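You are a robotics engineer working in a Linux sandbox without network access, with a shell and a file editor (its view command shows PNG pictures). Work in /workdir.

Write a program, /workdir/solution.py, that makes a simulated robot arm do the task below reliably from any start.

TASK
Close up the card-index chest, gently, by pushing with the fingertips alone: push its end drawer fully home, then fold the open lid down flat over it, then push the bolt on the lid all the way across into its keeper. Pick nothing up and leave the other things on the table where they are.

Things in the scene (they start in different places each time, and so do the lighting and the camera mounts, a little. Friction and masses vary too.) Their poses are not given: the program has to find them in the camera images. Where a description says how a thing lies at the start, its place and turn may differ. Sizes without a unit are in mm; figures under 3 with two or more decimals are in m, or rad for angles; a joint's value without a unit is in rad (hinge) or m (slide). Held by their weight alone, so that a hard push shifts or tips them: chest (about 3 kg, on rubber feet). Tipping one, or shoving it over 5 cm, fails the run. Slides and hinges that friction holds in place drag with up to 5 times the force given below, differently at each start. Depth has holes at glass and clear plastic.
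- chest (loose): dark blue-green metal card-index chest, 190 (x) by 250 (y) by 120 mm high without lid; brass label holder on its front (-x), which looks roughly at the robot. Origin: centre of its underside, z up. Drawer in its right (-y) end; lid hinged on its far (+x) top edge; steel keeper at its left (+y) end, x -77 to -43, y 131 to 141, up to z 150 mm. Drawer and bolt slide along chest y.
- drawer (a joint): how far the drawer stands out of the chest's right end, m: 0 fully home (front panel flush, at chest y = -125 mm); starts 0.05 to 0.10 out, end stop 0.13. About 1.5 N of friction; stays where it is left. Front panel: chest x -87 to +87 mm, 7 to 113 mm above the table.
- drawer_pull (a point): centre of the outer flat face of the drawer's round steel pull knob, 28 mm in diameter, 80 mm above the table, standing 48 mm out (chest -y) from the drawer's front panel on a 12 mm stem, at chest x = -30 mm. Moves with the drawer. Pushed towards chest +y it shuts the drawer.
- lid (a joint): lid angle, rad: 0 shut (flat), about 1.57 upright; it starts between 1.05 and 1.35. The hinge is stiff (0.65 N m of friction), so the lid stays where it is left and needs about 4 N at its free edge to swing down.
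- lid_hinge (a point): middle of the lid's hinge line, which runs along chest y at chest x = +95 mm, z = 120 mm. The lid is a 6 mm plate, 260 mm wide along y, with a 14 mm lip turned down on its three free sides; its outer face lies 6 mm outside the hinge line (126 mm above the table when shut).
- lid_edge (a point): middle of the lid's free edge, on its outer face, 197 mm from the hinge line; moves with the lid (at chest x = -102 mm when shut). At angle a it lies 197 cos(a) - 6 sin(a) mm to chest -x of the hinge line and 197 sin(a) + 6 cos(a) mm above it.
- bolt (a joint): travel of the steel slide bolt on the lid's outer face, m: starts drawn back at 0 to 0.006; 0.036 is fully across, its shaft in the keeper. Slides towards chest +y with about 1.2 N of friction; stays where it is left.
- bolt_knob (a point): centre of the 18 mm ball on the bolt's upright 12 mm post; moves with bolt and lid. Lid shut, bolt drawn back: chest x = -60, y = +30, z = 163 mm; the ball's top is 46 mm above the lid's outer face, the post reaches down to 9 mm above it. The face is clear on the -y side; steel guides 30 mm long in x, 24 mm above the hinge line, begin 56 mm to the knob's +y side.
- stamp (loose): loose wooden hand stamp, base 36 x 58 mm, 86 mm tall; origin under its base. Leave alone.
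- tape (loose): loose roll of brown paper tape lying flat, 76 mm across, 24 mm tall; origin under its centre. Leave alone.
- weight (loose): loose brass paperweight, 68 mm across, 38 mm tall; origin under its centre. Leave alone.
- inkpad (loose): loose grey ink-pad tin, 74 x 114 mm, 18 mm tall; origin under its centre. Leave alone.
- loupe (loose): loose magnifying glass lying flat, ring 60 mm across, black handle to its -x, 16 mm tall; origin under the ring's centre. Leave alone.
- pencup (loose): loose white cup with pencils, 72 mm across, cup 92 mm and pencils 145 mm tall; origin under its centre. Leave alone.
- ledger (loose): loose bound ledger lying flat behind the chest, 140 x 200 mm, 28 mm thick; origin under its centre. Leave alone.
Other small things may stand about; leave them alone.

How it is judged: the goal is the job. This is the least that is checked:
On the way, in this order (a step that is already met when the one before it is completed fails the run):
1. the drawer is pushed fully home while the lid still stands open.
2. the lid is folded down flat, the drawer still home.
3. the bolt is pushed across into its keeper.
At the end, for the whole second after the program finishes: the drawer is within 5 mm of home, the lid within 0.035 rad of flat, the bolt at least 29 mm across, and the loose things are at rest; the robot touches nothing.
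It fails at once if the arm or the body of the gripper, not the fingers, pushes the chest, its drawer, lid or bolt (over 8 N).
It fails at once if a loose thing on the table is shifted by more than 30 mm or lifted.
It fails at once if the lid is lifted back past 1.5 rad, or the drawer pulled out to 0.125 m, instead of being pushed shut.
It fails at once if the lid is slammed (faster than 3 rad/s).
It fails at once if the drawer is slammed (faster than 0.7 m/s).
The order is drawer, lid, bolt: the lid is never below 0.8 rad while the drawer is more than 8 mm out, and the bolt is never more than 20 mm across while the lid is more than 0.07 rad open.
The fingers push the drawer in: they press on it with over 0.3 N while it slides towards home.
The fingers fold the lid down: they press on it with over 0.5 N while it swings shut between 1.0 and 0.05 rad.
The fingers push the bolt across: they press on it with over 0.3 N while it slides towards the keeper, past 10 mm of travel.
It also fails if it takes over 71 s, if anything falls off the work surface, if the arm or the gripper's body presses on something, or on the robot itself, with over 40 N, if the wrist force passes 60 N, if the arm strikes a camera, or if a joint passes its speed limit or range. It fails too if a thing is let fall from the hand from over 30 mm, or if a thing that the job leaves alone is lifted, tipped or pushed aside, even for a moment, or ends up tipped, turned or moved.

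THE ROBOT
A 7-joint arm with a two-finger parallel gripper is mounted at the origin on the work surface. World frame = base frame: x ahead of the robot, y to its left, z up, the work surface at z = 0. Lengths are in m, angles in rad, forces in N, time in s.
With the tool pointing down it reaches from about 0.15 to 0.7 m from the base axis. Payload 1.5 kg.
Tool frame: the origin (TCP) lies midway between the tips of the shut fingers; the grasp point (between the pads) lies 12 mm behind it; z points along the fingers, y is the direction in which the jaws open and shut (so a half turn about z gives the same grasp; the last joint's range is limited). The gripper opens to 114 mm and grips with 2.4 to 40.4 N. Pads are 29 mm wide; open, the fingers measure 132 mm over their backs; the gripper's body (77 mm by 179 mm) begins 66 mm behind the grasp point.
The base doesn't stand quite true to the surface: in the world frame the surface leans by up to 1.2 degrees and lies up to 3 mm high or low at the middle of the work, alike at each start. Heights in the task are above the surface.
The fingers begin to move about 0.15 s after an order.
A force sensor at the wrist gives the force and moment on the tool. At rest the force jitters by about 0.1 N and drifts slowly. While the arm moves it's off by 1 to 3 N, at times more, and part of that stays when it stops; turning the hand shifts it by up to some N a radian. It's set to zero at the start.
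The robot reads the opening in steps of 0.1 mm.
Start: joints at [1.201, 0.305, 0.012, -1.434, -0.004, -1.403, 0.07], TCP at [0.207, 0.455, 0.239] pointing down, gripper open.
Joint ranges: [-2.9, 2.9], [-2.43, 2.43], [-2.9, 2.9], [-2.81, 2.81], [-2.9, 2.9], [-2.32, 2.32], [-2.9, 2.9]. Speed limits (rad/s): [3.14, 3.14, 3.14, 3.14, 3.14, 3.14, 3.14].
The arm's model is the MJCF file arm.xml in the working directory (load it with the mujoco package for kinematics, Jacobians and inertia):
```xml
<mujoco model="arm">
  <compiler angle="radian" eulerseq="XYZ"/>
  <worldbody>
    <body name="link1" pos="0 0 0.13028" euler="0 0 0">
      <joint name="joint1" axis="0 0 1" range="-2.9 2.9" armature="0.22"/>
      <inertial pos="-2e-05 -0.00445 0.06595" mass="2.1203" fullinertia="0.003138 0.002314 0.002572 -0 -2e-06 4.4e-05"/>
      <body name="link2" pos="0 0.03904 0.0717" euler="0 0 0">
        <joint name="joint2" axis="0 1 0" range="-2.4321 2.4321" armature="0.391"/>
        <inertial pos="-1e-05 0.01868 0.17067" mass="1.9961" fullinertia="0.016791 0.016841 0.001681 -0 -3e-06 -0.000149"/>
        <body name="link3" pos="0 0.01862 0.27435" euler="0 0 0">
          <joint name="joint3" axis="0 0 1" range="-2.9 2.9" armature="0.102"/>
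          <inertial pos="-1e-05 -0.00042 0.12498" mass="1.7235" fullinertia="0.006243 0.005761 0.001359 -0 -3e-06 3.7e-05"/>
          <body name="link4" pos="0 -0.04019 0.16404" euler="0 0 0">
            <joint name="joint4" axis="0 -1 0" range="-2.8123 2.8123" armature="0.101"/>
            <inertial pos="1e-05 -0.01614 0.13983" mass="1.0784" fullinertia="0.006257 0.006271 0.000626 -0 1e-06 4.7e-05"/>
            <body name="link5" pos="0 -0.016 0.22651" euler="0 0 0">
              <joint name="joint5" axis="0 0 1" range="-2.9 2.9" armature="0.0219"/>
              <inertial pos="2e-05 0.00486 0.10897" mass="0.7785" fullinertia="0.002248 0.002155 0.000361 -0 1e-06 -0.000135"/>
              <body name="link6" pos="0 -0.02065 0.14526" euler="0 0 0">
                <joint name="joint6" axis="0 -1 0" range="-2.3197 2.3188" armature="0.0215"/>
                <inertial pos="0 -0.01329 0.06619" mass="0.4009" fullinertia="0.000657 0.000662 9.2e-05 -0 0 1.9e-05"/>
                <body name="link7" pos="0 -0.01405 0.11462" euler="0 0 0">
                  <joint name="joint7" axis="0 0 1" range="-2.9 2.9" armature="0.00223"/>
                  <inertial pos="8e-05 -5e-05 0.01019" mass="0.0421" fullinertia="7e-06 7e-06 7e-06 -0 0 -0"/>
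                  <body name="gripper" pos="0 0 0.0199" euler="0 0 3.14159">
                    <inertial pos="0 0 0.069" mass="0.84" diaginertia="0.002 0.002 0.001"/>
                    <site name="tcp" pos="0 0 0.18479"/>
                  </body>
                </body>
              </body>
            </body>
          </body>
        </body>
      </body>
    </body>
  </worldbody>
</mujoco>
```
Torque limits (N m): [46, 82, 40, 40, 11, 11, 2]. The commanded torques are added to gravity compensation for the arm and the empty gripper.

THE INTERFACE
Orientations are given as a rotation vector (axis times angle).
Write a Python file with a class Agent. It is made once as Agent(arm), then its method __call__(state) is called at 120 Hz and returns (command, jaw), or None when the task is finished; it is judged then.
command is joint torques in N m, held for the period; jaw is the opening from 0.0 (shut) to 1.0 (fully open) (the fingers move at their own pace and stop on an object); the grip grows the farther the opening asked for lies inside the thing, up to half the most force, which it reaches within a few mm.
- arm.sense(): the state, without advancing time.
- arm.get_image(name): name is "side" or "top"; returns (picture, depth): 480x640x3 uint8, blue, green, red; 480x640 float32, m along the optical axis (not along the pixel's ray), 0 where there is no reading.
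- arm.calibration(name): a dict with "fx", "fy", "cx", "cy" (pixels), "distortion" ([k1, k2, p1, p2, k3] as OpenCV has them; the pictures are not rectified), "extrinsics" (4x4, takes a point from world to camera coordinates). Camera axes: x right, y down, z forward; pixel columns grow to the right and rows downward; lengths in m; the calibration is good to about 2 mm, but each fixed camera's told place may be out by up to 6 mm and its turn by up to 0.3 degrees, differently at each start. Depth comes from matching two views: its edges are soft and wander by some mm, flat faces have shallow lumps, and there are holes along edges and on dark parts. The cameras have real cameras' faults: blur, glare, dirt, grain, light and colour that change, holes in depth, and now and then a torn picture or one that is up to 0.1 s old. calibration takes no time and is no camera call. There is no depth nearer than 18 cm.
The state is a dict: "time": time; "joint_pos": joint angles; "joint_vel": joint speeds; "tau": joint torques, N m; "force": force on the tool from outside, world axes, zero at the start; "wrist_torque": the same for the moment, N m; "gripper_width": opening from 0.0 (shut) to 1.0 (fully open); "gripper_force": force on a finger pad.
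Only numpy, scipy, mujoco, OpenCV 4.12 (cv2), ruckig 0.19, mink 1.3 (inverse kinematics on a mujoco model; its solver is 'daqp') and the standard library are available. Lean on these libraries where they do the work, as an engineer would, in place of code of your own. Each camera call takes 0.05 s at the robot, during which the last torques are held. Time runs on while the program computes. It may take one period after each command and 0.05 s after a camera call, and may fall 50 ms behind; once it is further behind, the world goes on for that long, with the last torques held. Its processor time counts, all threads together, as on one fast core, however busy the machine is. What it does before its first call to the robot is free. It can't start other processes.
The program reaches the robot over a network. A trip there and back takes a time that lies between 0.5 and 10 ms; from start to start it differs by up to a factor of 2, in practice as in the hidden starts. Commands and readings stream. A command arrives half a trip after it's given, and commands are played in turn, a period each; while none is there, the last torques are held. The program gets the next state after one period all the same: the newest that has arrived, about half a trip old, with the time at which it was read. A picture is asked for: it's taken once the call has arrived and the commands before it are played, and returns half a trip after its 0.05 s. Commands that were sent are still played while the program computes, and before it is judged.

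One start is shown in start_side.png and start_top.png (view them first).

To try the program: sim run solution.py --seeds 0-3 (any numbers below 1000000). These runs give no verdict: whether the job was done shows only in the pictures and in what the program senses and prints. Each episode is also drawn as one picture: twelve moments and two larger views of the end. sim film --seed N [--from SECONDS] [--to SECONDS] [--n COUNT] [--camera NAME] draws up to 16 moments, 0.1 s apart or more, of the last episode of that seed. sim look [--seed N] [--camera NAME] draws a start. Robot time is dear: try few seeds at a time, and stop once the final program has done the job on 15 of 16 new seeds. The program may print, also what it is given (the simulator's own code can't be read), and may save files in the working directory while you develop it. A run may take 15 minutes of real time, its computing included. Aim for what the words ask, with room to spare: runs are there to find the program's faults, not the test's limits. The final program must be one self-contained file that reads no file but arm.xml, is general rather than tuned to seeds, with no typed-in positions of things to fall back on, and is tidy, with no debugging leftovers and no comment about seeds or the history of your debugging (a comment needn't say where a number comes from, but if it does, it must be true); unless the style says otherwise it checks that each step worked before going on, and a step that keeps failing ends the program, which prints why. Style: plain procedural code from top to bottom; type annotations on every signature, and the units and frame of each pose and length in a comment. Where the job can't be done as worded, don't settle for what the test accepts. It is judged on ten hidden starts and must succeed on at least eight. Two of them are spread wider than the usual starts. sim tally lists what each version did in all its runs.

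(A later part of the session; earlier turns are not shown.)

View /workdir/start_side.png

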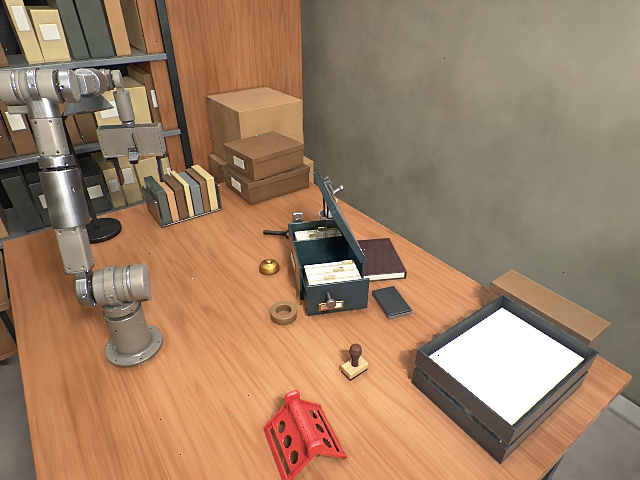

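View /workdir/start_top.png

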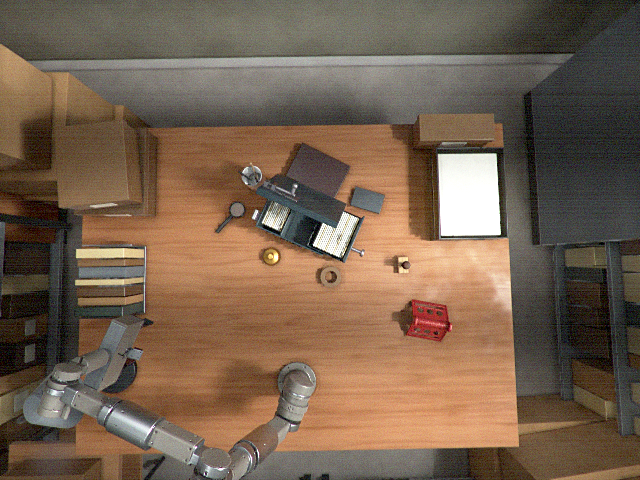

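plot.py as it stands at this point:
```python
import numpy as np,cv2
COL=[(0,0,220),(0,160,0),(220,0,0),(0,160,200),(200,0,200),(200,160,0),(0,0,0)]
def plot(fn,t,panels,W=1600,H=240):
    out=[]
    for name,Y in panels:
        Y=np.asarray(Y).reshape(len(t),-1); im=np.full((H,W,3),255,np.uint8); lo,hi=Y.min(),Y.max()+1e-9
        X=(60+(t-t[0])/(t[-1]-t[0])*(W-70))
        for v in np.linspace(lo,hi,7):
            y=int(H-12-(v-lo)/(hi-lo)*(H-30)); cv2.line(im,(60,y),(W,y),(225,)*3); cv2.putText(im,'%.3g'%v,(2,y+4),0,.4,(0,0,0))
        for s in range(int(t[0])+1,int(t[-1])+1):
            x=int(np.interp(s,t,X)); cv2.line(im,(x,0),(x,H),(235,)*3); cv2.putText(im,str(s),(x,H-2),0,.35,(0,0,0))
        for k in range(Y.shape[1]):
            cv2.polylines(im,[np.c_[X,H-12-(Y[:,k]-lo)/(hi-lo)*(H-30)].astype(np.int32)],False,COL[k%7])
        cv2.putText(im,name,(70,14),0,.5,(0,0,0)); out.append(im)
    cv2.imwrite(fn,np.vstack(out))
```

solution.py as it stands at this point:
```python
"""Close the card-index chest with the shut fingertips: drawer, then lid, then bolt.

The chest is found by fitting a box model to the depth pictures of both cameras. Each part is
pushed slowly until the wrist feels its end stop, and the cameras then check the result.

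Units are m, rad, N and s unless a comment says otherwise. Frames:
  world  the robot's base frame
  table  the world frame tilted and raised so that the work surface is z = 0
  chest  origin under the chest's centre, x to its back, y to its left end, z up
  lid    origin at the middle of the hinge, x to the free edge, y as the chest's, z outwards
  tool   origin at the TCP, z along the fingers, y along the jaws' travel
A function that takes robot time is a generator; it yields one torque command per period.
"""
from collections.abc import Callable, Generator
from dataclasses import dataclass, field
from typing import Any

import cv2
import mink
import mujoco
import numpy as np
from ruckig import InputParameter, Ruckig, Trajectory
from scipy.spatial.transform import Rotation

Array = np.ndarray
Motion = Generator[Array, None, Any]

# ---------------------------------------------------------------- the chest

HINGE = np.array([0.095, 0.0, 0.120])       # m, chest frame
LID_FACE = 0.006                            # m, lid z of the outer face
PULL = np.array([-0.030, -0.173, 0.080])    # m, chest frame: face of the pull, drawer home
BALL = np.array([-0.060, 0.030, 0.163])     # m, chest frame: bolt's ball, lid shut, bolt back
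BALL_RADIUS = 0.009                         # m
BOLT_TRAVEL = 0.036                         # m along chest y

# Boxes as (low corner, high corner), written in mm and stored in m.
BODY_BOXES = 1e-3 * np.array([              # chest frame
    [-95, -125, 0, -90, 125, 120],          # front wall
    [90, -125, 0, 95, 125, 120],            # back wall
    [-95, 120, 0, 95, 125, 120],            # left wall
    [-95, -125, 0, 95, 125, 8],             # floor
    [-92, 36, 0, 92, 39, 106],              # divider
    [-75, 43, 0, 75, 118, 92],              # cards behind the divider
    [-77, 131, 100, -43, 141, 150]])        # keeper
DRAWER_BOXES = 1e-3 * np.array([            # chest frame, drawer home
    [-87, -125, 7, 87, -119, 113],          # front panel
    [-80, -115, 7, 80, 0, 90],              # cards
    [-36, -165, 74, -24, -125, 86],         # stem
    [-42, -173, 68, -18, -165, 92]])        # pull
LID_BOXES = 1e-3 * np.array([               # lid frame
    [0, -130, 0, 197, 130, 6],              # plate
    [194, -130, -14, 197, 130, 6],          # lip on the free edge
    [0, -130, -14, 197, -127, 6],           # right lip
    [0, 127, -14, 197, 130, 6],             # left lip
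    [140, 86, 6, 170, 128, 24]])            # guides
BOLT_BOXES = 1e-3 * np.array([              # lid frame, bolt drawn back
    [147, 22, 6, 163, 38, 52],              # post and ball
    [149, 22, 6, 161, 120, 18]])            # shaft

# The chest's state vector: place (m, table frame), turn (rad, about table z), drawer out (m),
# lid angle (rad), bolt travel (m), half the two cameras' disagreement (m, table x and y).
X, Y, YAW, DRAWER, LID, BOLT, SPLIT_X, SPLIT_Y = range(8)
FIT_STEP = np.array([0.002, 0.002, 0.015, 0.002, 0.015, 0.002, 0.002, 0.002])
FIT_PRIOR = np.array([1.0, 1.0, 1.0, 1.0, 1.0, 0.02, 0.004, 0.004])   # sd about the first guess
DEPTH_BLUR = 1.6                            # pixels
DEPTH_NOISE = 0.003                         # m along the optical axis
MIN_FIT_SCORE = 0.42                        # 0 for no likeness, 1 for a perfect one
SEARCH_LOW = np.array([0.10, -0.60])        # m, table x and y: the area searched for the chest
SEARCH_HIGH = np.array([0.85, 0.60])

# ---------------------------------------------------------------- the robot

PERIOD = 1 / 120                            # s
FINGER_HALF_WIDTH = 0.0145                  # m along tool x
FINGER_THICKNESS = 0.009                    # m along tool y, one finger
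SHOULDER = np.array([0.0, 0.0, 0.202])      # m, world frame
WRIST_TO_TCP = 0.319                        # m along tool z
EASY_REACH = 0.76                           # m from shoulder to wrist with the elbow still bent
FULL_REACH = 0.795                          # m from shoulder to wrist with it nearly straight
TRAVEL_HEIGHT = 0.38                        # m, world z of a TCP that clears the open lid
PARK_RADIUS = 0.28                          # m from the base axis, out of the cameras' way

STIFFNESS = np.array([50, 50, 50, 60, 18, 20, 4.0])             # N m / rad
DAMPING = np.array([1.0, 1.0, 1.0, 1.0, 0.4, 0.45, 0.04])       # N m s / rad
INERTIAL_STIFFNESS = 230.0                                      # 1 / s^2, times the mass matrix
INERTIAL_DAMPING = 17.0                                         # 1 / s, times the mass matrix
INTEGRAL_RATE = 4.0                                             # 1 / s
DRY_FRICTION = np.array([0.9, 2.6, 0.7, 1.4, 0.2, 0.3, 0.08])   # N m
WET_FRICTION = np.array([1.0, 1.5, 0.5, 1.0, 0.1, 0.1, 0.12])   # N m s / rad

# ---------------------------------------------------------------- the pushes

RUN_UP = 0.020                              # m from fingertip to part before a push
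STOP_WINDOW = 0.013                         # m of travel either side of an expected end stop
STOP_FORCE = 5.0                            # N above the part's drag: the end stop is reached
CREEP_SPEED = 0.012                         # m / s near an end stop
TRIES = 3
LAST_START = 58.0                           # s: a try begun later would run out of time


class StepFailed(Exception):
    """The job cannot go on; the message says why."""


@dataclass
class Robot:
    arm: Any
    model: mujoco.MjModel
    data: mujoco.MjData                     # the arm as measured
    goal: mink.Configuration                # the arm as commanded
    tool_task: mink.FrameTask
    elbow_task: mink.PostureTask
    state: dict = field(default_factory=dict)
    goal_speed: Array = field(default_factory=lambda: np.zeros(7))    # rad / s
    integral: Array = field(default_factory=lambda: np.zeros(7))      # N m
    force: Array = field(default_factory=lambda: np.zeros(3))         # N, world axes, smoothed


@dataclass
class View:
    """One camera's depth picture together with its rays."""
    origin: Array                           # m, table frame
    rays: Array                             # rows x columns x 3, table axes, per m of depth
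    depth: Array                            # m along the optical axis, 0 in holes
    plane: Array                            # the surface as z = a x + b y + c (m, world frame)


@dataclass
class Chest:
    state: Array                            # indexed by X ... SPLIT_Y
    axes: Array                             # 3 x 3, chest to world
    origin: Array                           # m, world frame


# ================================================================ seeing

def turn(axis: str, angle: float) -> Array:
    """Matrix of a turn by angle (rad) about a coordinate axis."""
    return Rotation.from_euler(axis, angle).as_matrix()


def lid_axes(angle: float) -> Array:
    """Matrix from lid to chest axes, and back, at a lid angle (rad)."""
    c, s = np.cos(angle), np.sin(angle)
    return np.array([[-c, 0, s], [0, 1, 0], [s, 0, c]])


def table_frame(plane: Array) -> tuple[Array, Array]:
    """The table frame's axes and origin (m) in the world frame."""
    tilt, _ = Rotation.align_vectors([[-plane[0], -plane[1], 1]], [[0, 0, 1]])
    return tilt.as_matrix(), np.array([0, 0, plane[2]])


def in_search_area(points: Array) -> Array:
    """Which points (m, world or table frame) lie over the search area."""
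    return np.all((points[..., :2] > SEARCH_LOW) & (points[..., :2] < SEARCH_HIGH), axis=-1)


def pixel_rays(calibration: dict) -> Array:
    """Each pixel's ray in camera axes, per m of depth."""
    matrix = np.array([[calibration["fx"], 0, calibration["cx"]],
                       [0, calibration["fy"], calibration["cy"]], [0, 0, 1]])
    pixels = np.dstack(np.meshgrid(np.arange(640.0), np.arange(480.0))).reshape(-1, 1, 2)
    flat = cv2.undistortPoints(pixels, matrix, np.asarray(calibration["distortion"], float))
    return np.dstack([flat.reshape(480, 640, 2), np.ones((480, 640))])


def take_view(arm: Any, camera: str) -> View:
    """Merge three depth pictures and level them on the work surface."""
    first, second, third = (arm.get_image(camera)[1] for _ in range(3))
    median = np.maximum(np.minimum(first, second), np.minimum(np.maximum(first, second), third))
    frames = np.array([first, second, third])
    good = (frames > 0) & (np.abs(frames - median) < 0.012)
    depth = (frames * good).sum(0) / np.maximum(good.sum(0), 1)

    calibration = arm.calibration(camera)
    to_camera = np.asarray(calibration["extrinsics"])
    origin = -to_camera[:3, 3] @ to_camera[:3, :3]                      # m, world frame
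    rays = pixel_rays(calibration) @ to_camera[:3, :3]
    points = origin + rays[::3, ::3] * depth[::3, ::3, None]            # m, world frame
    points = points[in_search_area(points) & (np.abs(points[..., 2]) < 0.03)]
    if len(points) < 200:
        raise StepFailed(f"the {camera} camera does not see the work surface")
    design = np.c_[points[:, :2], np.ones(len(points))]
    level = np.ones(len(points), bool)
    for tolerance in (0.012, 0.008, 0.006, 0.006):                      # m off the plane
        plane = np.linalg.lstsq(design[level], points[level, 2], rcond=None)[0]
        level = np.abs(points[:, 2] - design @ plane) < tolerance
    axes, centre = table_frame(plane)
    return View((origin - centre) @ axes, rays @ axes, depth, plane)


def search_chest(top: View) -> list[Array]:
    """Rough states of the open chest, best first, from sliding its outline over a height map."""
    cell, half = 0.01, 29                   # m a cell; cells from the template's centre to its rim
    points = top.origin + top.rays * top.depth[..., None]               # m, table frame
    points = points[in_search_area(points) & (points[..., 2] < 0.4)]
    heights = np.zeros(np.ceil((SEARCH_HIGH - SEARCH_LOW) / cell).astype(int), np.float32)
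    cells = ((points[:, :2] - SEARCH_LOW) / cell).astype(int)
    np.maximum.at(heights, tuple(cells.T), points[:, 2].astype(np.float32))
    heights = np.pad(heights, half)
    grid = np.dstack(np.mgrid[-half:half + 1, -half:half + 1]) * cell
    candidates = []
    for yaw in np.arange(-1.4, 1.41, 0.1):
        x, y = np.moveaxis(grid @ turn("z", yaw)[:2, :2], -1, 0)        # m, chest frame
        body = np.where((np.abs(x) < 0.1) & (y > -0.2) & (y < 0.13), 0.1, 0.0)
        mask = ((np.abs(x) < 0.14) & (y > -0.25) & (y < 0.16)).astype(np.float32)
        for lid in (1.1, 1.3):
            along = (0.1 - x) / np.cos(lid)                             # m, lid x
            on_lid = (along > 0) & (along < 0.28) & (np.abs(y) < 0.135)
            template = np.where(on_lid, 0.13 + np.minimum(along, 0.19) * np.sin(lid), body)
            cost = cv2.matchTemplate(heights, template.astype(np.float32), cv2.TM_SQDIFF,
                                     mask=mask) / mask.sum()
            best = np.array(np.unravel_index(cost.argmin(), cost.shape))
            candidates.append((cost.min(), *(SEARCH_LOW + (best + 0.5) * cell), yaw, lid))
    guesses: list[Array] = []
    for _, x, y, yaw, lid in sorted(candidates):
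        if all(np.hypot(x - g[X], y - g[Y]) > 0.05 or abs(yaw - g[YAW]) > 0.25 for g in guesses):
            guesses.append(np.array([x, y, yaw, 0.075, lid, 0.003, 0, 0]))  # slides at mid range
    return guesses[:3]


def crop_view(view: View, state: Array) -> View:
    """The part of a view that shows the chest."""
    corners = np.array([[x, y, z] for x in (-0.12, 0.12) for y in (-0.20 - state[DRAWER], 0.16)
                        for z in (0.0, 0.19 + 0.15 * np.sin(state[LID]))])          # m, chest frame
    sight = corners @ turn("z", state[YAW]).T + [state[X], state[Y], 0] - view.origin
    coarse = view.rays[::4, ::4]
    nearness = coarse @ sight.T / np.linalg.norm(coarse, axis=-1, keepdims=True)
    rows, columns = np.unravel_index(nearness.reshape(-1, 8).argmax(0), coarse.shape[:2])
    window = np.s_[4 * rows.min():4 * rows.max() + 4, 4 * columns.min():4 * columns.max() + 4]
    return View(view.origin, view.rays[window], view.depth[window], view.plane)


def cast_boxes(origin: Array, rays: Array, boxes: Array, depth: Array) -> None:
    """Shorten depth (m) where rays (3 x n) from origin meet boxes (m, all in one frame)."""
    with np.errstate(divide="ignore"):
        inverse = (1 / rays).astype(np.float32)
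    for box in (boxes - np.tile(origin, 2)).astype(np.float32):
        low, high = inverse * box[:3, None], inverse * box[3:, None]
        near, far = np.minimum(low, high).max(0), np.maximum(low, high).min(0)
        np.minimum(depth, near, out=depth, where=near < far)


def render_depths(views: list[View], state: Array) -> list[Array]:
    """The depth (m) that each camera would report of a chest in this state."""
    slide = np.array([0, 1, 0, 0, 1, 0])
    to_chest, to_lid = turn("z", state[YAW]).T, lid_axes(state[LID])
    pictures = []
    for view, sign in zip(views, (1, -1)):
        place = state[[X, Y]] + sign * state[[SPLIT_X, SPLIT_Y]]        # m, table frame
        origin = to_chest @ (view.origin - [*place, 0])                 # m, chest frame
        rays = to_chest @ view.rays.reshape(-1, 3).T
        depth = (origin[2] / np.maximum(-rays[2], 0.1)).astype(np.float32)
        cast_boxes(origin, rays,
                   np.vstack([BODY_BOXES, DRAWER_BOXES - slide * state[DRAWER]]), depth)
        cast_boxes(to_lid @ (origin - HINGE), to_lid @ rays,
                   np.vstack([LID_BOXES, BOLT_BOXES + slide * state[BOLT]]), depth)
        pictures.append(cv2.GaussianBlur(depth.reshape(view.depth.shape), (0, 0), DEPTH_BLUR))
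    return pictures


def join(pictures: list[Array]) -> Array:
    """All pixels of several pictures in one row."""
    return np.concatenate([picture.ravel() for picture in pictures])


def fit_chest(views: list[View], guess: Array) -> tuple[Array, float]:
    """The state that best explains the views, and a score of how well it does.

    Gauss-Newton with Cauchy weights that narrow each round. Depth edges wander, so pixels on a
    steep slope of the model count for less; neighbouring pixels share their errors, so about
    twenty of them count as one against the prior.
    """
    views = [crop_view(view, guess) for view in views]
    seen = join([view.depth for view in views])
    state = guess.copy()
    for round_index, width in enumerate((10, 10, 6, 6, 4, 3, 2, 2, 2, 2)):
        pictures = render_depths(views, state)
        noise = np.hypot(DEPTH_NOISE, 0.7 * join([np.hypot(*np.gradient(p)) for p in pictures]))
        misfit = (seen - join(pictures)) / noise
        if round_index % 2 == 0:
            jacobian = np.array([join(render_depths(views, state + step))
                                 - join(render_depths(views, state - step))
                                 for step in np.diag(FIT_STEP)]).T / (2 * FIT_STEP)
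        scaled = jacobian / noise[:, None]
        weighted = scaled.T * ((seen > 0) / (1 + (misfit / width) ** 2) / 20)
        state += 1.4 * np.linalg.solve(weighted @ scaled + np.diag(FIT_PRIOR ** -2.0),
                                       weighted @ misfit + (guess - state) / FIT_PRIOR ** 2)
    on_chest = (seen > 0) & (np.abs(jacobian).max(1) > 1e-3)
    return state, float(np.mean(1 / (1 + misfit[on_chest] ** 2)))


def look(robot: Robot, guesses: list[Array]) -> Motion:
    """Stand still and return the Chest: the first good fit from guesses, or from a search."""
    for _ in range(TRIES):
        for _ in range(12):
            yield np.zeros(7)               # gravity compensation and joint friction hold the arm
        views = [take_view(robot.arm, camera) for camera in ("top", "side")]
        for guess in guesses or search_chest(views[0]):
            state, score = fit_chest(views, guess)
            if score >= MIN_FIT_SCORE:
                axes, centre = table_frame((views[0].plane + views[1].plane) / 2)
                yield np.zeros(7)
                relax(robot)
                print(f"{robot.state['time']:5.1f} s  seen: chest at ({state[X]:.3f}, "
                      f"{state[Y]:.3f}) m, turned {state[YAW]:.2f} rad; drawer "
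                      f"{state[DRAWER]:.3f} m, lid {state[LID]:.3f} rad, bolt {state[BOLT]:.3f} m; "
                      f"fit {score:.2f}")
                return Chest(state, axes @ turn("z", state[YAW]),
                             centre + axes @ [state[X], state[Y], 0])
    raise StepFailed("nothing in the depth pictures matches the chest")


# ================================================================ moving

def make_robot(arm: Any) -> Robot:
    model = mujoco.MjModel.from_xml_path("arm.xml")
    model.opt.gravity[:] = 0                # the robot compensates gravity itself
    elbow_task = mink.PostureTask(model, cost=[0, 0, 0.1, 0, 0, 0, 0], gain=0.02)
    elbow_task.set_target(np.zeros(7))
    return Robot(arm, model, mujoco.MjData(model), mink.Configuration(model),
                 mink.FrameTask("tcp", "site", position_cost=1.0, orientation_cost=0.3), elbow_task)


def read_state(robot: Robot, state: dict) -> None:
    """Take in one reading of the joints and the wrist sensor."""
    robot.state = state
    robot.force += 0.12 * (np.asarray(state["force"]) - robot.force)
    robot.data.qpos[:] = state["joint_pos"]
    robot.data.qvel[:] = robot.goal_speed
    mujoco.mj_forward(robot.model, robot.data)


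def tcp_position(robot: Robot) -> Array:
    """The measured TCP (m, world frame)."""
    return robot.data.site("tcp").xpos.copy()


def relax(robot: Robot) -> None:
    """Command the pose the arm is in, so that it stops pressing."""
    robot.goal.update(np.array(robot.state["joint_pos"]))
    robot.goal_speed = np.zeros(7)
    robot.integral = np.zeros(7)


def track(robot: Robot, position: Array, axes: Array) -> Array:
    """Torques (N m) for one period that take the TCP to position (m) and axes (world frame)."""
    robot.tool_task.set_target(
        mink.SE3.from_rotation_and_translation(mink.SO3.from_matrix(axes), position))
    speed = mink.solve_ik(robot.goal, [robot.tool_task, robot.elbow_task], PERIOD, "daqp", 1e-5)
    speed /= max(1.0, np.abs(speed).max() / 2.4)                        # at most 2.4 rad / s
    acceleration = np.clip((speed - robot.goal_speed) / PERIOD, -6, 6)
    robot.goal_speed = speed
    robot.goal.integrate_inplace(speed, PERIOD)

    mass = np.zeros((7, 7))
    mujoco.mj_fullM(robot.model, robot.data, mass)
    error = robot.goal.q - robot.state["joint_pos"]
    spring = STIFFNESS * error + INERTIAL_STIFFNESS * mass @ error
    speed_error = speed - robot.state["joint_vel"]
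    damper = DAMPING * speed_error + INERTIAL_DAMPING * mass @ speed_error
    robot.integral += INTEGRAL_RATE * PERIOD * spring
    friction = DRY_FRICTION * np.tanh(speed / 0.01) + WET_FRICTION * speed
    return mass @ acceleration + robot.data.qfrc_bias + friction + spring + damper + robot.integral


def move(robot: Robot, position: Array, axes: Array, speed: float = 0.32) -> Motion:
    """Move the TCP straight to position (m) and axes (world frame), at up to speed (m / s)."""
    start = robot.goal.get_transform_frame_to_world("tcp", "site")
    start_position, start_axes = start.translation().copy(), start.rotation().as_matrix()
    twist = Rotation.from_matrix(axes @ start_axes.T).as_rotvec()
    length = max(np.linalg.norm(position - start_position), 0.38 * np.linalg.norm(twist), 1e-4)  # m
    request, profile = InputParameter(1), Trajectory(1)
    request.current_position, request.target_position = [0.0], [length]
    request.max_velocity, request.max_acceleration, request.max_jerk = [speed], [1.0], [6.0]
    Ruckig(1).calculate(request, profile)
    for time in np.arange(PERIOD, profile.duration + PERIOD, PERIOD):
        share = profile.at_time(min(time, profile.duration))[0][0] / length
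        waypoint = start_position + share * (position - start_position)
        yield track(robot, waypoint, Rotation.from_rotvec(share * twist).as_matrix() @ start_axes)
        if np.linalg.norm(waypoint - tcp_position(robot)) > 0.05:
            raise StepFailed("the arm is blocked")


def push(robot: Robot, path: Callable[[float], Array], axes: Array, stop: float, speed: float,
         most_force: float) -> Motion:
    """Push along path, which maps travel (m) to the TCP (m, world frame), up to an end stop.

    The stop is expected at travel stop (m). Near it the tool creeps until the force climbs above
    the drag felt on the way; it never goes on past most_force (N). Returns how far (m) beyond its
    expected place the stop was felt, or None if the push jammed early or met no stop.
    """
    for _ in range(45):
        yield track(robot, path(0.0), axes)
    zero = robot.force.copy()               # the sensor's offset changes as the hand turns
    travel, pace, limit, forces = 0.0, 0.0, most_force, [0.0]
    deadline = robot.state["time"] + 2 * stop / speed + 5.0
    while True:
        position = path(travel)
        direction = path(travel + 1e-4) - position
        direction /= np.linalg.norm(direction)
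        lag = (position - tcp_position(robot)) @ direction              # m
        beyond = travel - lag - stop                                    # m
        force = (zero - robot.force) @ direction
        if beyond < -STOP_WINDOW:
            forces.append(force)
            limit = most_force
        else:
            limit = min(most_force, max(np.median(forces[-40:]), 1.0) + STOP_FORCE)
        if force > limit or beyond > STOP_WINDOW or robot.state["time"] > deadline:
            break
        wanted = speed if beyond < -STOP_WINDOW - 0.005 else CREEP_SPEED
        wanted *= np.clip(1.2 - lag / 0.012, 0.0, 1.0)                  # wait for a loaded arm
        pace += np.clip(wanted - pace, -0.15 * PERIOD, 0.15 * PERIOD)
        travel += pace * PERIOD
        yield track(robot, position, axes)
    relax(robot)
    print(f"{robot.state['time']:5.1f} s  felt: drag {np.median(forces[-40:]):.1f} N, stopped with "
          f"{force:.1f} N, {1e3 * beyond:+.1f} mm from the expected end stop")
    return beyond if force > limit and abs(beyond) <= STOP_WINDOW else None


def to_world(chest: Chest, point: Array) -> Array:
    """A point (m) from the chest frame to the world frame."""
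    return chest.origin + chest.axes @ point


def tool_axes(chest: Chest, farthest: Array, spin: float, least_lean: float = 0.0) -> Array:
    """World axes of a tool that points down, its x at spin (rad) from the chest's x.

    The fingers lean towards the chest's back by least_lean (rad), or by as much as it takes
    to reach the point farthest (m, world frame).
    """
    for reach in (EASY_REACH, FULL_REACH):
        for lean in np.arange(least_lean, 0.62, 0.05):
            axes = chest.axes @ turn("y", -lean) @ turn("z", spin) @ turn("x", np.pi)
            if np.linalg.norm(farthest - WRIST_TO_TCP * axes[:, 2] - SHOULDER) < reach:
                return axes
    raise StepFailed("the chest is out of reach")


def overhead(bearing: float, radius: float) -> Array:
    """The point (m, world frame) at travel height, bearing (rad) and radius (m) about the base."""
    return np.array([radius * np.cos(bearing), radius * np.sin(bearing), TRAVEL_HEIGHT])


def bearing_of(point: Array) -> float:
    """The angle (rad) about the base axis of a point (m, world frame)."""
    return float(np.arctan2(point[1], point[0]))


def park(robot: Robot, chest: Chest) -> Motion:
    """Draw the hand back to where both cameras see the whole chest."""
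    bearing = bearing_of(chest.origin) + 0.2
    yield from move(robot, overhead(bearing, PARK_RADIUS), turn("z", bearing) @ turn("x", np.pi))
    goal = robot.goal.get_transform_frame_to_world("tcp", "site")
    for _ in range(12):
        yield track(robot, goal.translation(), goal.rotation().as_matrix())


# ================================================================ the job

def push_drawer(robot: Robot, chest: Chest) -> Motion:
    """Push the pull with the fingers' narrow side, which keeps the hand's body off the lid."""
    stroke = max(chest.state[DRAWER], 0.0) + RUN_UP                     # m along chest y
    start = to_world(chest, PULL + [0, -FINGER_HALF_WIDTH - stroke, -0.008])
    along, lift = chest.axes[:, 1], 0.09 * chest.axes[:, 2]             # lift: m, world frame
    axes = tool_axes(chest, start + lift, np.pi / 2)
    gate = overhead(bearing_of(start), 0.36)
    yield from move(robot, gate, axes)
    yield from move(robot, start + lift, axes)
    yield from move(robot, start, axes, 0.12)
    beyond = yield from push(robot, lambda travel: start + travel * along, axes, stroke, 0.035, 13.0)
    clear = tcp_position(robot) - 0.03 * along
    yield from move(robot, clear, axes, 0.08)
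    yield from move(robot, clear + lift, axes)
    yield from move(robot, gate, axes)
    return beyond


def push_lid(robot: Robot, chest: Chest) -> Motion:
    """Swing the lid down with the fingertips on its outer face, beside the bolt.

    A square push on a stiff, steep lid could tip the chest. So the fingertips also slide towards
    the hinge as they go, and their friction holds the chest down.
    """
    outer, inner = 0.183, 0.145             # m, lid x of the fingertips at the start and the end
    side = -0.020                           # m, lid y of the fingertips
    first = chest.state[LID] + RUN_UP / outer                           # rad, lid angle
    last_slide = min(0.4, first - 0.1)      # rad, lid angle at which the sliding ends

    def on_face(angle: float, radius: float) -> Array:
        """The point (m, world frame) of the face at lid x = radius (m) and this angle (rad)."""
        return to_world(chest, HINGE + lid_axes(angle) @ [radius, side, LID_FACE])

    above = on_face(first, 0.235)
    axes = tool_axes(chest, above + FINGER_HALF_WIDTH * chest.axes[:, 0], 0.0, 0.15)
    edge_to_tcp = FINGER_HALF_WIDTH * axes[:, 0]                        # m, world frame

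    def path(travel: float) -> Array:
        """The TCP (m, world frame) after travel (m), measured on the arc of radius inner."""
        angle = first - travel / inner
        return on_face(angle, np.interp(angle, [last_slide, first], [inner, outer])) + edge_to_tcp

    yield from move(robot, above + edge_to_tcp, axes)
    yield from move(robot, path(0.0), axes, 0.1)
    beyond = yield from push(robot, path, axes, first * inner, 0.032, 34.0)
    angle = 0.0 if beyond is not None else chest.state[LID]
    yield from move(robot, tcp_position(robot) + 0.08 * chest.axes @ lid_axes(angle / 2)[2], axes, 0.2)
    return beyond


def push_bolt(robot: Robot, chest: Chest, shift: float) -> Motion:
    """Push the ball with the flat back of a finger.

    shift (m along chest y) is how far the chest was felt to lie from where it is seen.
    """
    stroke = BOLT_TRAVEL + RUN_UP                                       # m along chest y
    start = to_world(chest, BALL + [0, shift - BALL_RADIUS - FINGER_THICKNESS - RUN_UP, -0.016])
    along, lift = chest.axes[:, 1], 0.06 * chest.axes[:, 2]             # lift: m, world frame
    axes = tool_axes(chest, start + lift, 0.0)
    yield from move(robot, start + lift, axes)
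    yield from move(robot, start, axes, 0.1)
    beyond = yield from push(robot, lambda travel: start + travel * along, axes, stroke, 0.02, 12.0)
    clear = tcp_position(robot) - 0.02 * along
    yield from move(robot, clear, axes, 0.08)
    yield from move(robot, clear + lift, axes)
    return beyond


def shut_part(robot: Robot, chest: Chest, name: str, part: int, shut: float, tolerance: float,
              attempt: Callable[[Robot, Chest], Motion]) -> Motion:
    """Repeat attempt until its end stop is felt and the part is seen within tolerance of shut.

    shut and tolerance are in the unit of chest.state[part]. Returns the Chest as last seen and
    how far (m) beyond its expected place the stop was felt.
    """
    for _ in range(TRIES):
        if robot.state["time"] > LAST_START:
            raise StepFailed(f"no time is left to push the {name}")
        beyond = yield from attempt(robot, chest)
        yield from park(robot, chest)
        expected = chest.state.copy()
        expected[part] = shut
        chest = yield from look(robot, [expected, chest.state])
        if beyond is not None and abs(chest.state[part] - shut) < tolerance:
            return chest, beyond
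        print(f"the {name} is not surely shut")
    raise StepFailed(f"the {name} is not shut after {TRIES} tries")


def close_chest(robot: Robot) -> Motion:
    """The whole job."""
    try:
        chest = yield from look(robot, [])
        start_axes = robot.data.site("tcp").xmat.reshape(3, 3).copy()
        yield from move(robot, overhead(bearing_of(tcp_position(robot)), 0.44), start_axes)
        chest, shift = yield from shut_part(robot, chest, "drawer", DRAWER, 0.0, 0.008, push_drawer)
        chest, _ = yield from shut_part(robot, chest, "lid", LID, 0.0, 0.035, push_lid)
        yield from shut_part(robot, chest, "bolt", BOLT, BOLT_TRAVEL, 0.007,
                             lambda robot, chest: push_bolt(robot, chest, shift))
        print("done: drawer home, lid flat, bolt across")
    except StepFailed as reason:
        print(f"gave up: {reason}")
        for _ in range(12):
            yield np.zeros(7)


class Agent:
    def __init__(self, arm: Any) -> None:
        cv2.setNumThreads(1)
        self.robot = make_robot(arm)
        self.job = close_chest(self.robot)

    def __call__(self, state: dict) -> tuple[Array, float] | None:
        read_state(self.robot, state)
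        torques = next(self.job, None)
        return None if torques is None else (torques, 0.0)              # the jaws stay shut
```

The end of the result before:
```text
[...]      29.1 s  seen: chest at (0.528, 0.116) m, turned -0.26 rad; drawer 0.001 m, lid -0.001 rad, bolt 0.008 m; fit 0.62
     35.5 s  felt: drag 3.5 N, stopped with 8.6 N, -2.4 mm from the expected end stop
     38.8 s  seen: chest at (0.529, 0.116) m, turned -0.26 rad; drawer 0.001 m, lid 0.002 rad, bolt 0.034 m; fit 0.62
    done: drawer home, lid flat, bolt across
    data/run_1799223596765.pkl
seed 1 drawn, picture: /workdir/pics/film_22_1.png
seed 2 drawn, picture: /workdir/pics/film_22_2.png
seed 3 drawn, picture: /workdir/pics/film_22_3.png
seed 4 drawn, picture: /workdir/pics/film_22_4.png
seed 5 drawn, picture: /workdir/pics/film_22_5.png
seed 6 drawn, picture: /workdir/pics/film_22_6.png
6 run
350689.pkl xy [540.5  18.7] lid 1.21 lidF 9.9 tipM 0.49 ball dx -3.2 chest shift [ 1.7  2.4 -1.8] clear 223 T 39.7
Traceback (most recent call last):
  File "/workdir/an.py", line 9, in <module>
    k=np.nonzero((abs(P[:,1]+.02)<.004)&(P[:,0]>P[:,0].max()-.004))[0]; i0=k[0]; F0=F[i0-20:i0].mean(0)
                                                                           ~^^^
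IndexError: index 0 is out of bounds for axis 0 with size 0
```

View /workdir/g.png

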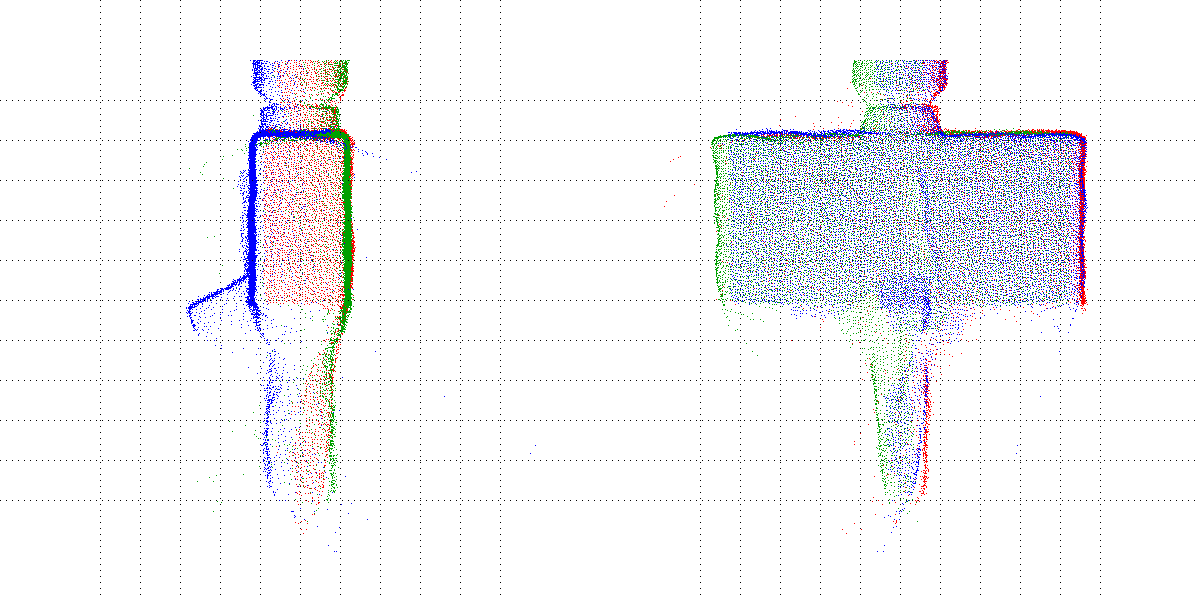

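```bash
cd /workdir; cat > pl2.py <<'E'
import pickle,sys,numpy as np,cv2
from plot import plot
o_=[]
for f in sys.argv[3:]:
    L,V,C=pickle.load(open(f,'rb')); L=L[(L[:,0]>float(sys.argv[1]))&(L[:,0]<float(sys.argv[2]))]
    _,A,o=C[0]; F=L[:,29:32]@A; P=(L[:,32:35]-o)@A
    plot('p.png',L[:,0],[('F',F-F[:20].mean(0)),('err mm',(L[:,35:38]-L[:,32:35])@A*1e3),('v mm/s',np.clip(np.gradient(cv2.blur(P,(1,9)),axis=0)*120e3,-20,50))],W=620,H=300); o_.append(cv2.imread('p.png'))
cv2.imwrite('p.png',np.hstack(o_))
E
python pl2.py 6.9 12.8 data/run_1799223523109.pkl data/run_1799223521976.pkl data/run_1799223481500.pkl
```

View /workdir/p.png

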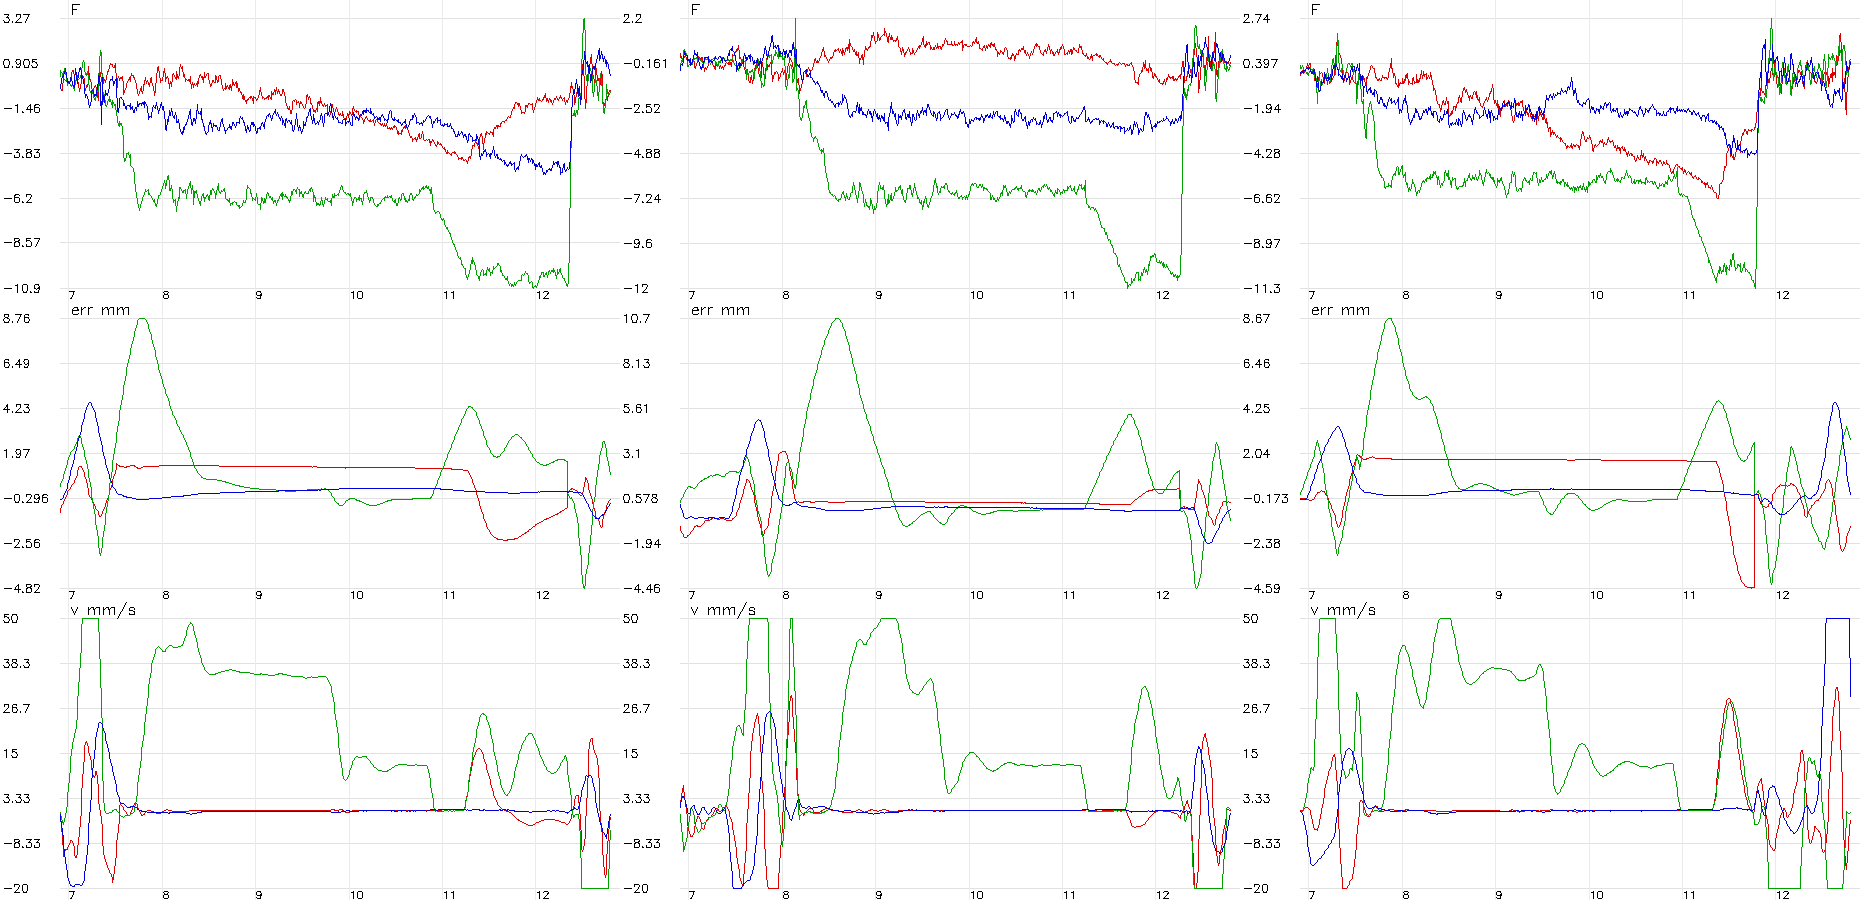

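```bash
cd /workdir; python - <<'E'
s=open('solution.py').read()
def rep(a,b):
    global s
    assert s.count(a)==1,a
    s=s.replace(a,b)
def between(a,b,new):
    global s
    i=s.index(a); j=s.index(b,i); s=s[:i]+new+s[j:]
rep('''STOP_FORCE = 5.0                            # N above the part's drag: the end stop is reached
''','''STOP_FORCE = 2.5                            # N above the part's drag, and as much more each retry
HOLD_DOWN = 0.5                             # downward force on the chest per N of level push
GIVE_RATE = 0.002                           # m / s across the path per N of unwanted force
MOST_GIVE = 0.005                           # m off the path
''')
between('def push(robot','def to_world','''def push(robot: Robot, path: Callable[[float], Array], axes: Array, stop: float, speed: float,
         stop_force: float, most_force: float) -> Motion:
    """Push along path, which maps travel (m) to the TCP (m, world frame), at speed (m / s).

    An end stop is expected at travel stop (m). Near it the tool creeps until it stalls with
    stop_force (N) more than the drag felt on the way; it never goes on past most_force (N).
    The fingertips stick to what they push, so the tool gives across the path to keep them from
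    dragging the chest aside or lifting it. Returns whether the end stop was felt.
    """
    for _ in range(45):
        yield track(robot, path(0.0), axes)
    zero = robot.force.copy()               # the sensor's offset changes as the hand turns
    travel, pace, give = 0.0, 0.0, np.zeros(3)                          # m, m / s, m (world axes)
    drags, progress = deque([0.0], maxlen=40), deque(maxlen=18)         # N, m: the latest periods
    deadline = robot.state["time"] + 1.5 * stop / speed + 5.0
    while True:
        direction = path(travel + 1e-4) - path(travel)
        direction /= np.linalg.norm(direction)
        lag = (path(travel) + give - tcp_position(robot)) @ direction   # m
        beyond = travel - lag - stop                                    # m past the expected stop
        progress.append(beyond)
        applied = zero - robot.force                                    # N, world axes
        force = applied @ direction
        if beyond < -STOP_WINDOW:
            drags.append(force)
        stalled = beyond - progress[0] < 0.0005
        at_stop = (abs(beyond) < STOP_WINDOW and stalled
                   and force > min(max(np.median(drags), 1.0) + stop_force, most_force))
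        if at_stop or force > most_force or beyond > STOP_WINDOW or robot.state["time"] > deadline:
            break

        if force > 1.0:
            give += GIVE_RATE * PERIOD * ([0, 0, -HOLD_DOWN * force] - applied)
        give -= (give @ direction) * direction
        give /= max(1.0, np.linalg.norm(give) / MOST_GIVE)
        wanted = speed if beyond < -STOP_WINDOW - 0.005 else CREEP_SPEED
        wanted *= np.clip(1.2 - lag / 0.012, 0.0, 1.0)                  # wait for a loaded arm
        pace += np.clip(wanted - pace, -0.15 * PERIOD, 0.15 * PERIOD)
        travel += pace * PERIOD
        yield track(robot, path(travel) + give, axes)
    relax(robot)
    print(f"{robot.state['time']:5.1f} s  felt: drag {np.median(drags):.1f} N, stopped with "
          f"{force:.1f} N, {1e3 * beyond:+.1f} mm from the expected end stop")
    return at_stop


''')
rep("from collections.abc","from collections import deque\nfrom collections.abc")
rep('''def push_drawer(robot: Robot, chest: Chest) -> Motion:
    """Push the pull with the fingers' narrow side, which keeps the hand's body off the lid."""''','''# Each of the three pushes takes the stop_force (N) of push() and returns the TCP (m, world frame)
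# at which it felt the end stop, or None if it felt none.

def push_drawer(robot: Robot, chest: Chest, stop_force: float) -> Motion:
    """Push the pull with the fingers' narrow side, which keeps the hand's body off the lid."""''')
rep("-FINGER_HALF_WIDTH - stroke, -0.008]","-FINGER_HALF_WIDTH - stroke, -0.006]")
rep('''    beyond = yield from push(robot, lambda travel: start + travel * along, axes, stroke, 0.035, 13.0)
    clear = tcp_position(robot) - 0.03 * along
    yield from move(robot, clear, axes, 0.08)
    yield from move(robot, clear + lift, axes)
    yield from move(robot, gate, axes)
    return beyond
''','''    felt = yield from push(robot, lambda travel: start + travel * along, axes, stroke,
                           speed=0.035, stop_force=stop_force, most_force=12.0)
    end = tcp_position(robot)
    yield from move(robot, end - 0.03 * along, axes, 0.08)
    yield from move(robot, end - 0.03 * along + lift, axes)
    yield from move(robot, gate, axes)
    return end if felt else None
''')
rep("def push_lid(robot: Robot, chest: Chest)","def push_lid(robot: Robot, chest: Chest, stop_force: float)")
rep("last_slide = min(0.4, first - 0.1)      #","last_slide = min(0.5, first - 0.3)      #")
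between("    beyond = yield from push(robot, path, axes, first","def push_bolt",'''    felt = yield from push(robot, path, axes, first * inner,
                           speed=0.032, stop_force=stop_force, most_force=34.0)
    end = tcp_position(robot)
    yield from move(robot, end + 0.01 * chest.axes[:, 0] + 0.03 * chest.axes[:, 2], axes, 0.1)
    yield from move(robot, np.r_[end[:2] + 0.01 * chest.axes[:2, 0], max(end[2] + 0.08, 0.2)], axes)
    return end if felt else None


''')
rep("def push_bolt(robot: Robot, chest: Chest, shift: float)","def push_bolt(robot: Robot, chest: Chest, stop_force: float, shift: float)")
rep('''    beyond = yield from push(robot, lambda travel: start + travel * along, axes, stroke, 0.02, 12.0)
    clear = tcp_position(robot) - 0.02 * along
    yield from move(robot, clear, axes, 0.08)
    yield from move(robot, clear + lift, axes)
    return beyond
''','''    felt = yield from push(robot, lambda travel: start + travel * along, axes, stroke,
                           speed=0.02, stop_force=stop_force, most_force=11.0)
    end = tcp_position(robot)
    yield from move(robot, end - 0.02 * along, axes, 0.08)
    yield from move(robot, end - 0.02 * along + lift, axes)
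    return end if felt else None
''')
rep("Callable[[Robot, Chest], Motion]","Callable[[Robot, Chest, float], Motion]")
rep('''    how far (m) beyond its expected place the stop was felt.
    """
    for _ in range(TRIES):''','''    the TCP (m, world frame) at the end stop.
    """
    for count in range(1, TRIES + 1):''')
rep("beyond = yield from attempt(robot, chest)","end = yield from attempt(robot, chest, count * STOP_FORCE)")
rep('''        if beyond is not None and abs(chest.state[part] - shut) < tolerance:
            return chest, beyond''','''        if end is not None and abs(chest.state[part] - shut) < tolerance:
            return chest, end''')
rep('''        chest, shift = yield from shut_part(robot, chest, "drawer", DRAWER, 0.0, 0.008, push_drawer)
''','''        chest, end = yield from shut_part(robot, chest, "drawer", DRAWER, 0.0, 0.006, push_drawer)
        shift = (end - to_world(chest, PULL)) @ chest.axes[:, 1] + FINGER_HALF_WIDTH    # m, chest y
''')
rep("lambda robot, chest: push_bolt(robot, chest, shift))","partial(push_bolt, shift=shift))")
rep("from typing","from functools import partial\nfrom typing")
# retreat from the lid: straight out along the face normal at the angle reached
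between("    yield from move(robot, end + 0.01 * chest.axes[:, 0]","    return end if felt else None\n\n\ndef push_bolt",'''    back, _, up = (end - to_world(chest, HINGE)) @ chest.axes           # m from the hinge
    outwards = chest.axes @ lid_axes(np.arctan2(up, -back))[2]
    yield from move(robot, end + 0.025 * outwards, axes, 0.1)
    yield from move(robot, end + 0.025 * outwards + 0.06 * chest.axes[:, 2], axes)
''')
open('solution.py','w').write(s)
E
cat > mock.py <<'E'
# local physics mock-up: worst-case friction, true poses with a set error instead of cameras
import solution as S, numpy as np, mujoco, sys
from collections import deque
np.set_printoptions(precision=3,suppress=True,linewidth=170)
def run(x,fd,fl,fb,mu,muf,err,mass=2.7,delay=1):
    xml=open('arm.xml').read()
    fr=[1.1,3.4,.9,1.7,.25,.38,.1]
    for i in range(7): xml=xml.replace(f'name="joint{i+1}"',f'name="joint{i+1}" frictionloss="{fr[i]}" damping="{S.WET_FRICTION[i]}"')
    xml=xml.replace('<body name="link','<body gravcomp="1" name="link').replace('<body name="gripper"','<body gravcomp="1" name="gripper"')
    xml=xml.replace('<site name="tcp"',f'<geom name="f" type="box" size=".0145 .009 .039" pos="0 0 .14579" friction="{muf}" priority="1" contype="2" conaffinity="0"/><geom name="b" type="box" size=".04 .09 .043" pos="-.015 0 .064" contype="2" conaffinity="0"/><site name="tcp"')
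    def bx(B,m,T=lambda p:p): return ''.join('<geom type="box" pos="%f %f %f" size="%f %f %f" mass="%f" contype="0" conaffinity="2"/>'%(*T((b[:3]+b[3:])/2),*(b[3:]-b[:3])/2,m/len(B)) for b in B)
    T=lambda p:p*[-1,1,1]; sol='solreflimit=".004 1" solimpfriction=".99 .999 .001" solreffriction=".004 1" armature=".002"'
    feet=''.join(f'<geom type="sphere" size=".005" pos="{a} {b} .005" mass=".001" friction="{mu}"/>' for a in(-.08,.08) for b in(-.11,.11))
    xml=xml.replace('</worldbody>',f'''<geom type="plane" size="2 2 1" friction="{mu}"/><body name="c" pos="{x[0]} {x[1]} 0" euler="0 0 {x[2]}"><freejoint/>{feet}{bx(S.BODY_BOXES,mass-.9)}
     <body><joint name="d" type="slide" axis="0 -1 0" range="0 .13" frictionloss="{fd}" {sol}/>{bx(S.DRAWER_BOXES,.5)}</body>
     <body pos=".095 0 .12"><joint name="l" axis="0 1 0" range="0 1.7" frictionloss="{fl}" {sol}/>{bx(S.LID_BOXES[:4],.35,T)}<body><joint name="b" type="slide" axis="0 1 0" range="0 .036" frictionloss="{fb}" {sol}/><geom type="sphere" size=".009" pos="-.155 .03 .043" mass=".05" contype="0" conaffinity="2"/></body></body></body></worldbody><option timestep="{1/1200}" cone="elliptic" impratio="10" integrator="implicitfast" noslip_iterations="3"/>''')
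    m=mujoco.MjModel.from_xml_string(xml); d=mujoco.MjData(m); d.qpos[:7]=[1.201,0.305,0.012,-1.434,-0.004,-1.403,0.07]; d.qpos[14:17]=x[3:6]; mujoco.mj_forward(m,d)
    def look(r,g):
        for _ in range(60): yield np.zeros(7)
        S.relax(r); R=d.body('c').xmat.reshape(3,3); s=np.r_[d.qpos[7:9],np.arctan2(R[1,0],R[0,0]),d.qpos[14:17],0,0]; s[4]+=err[3]*(s[4]>.5)
        return S.Chest(s,S.turn('z',s[2]),np.r_[s[:2],0]+S.turn('z',s[2])@err[:3])
    S.look=look; a=S.Agent(None); Q=deque([np.zeros(7)]*delay); tilt=0; Fm=0; body=0; rng=np.random.default_rng(0); vl=0
    while True:
        F=np.zeros(3); w=np.zeros(6)
        for i,c in enumerate(d.contact):
            for g,sg in((c.geom1,-1),(c.geom2,1)):
                if g in(m.geom('f').id,m.geom('b').id):
                    mujoco.mj_contactForce(m,d,i,w); F+=sg*c.frame.reshape(3,3).T@w[:3]; body+=g==m.geom('b').id
        o=a(dict(time=d.time,joint_pos=d.qpos[:7].copy(),joint_vel=d.qvel[:7]+rng.normal(0,.0015,7),force=F+rng.normal(0,.5,3)))
        if o is None: break
        Q.append(o[0]); d.qfrc_applied[:7]=Q.popleft(); mujoco.mj_step(m,d,10)
        tilt=max(tilt,np.arccos(min(1,d.body('c').xmat[8]))); Fm=max(Fm,np.linalg.norm(F)); vl=max(vl,abs(d.qvel[14]))
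    print('==> T %.1f'%d.time,d.qpos[14:17],'shift mm',(d.qpos[7:9]-x[:2])*1e3,'tilt %.4f F %.1f body %d lidv %.2f'%(tilt,Fm,body,vl))
if __name__=='__main__':
    A=np.array
    run(A([.55,.05,.3,.1,1.35,.006]),7.5,3.25,6,.4,1.,A([0,0,0,0]))
    run(A([.45,.15,-.1,.05,1.35,0]),7.5,3.25,6,.4,.7,A([.007,.008,.005,.02]),delay=2)
    run(A([.64,.1,.1,.08,1.35,0.006]),7.5,3.25,6,.4,1.,A([-.007,-.008,-.005,-.02]))
    run(A([.42,.2,.7,.08,1.05,0.006]),1.5,.65,1.2,.4,1.,A([-.007,.008,.005,-.02]),delay=2)
E
export OMP_NUM_THREADS=1; python mock.py
```

```text
 12.0 s  felt: drag 7.6 N, stopped with 10.2 N, +0.2 mm from the expected end stop
 29.7 s  felt: drag 17.6 N, stopped with 20.1 N, +0.8 mm from the expected end stop
 39.5 s  felt: drag 5.8 N, stopped with 8.4 N, +1.7 mm from the expected end stop
done: drawer home, lid flat, bolt across
==> T 42.7 [-0.    -0.     0.036] shift mm [2.5  0.69] tilt 0.0022 F 28.6 body 0 lidv 0.55
  8.9 s  felt: drag 7.7 N, stopped with 10.3 N, -7.8 mm from the expected end stop
 25.7 s  felt: drag 18.9 N, stopped with 21.5 N, +5.8 mm from the expected end stop
 35.2 s  felt: drag 6.0 N, stopped with 8.6 N, +1.7 mm from the expected end stop
done: drawer home, lid flat, bolt across
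==> T 38.3 [-0.    -0.     0.036] shift mm [ 0.046 -0.032] tilt 0.0025 F 30.3 body 0 lidv 0.42
 11.9 s  felt: drag 7.3 N, stopped with 9.9 N, +8.2 mm from the expected end stop
 29.1 s  felt: drag 17.5 N, stopped with 20.2 N, -4.1 mm from the expected end stop
 39.3 s  felt: drag 5.8 N, stopped with 8.4 N, +1.7 mm from the expected end stop
done: drawer home, lid flat, bolt across
==> T 42.7 [-0.    -0.     0.036] shift mm [-0.162 -0.028] tilt 0.0023 F 27.1 body 0 lidv 0.54
  9.7 s  felt: drag 1.4 N, stopped with 4.0 N, -7.9 mm from the expected end stop
 24.5 s  felt: drag 1.2 N, stopped with 5.6 N, +5.3 mm from the expected end stop
 33.9 s  felt: drag 1.5 N, stopped with 4.1 N, +0.8 mm from the expected end stop
done: drawer home, lid flat, bolt across
==> T 36.8 [-0.    -0.     0.036] shift mm [ 0.03  -0.018] tilt 0.0006 F 15.3 body 0 lidv 0.46
```

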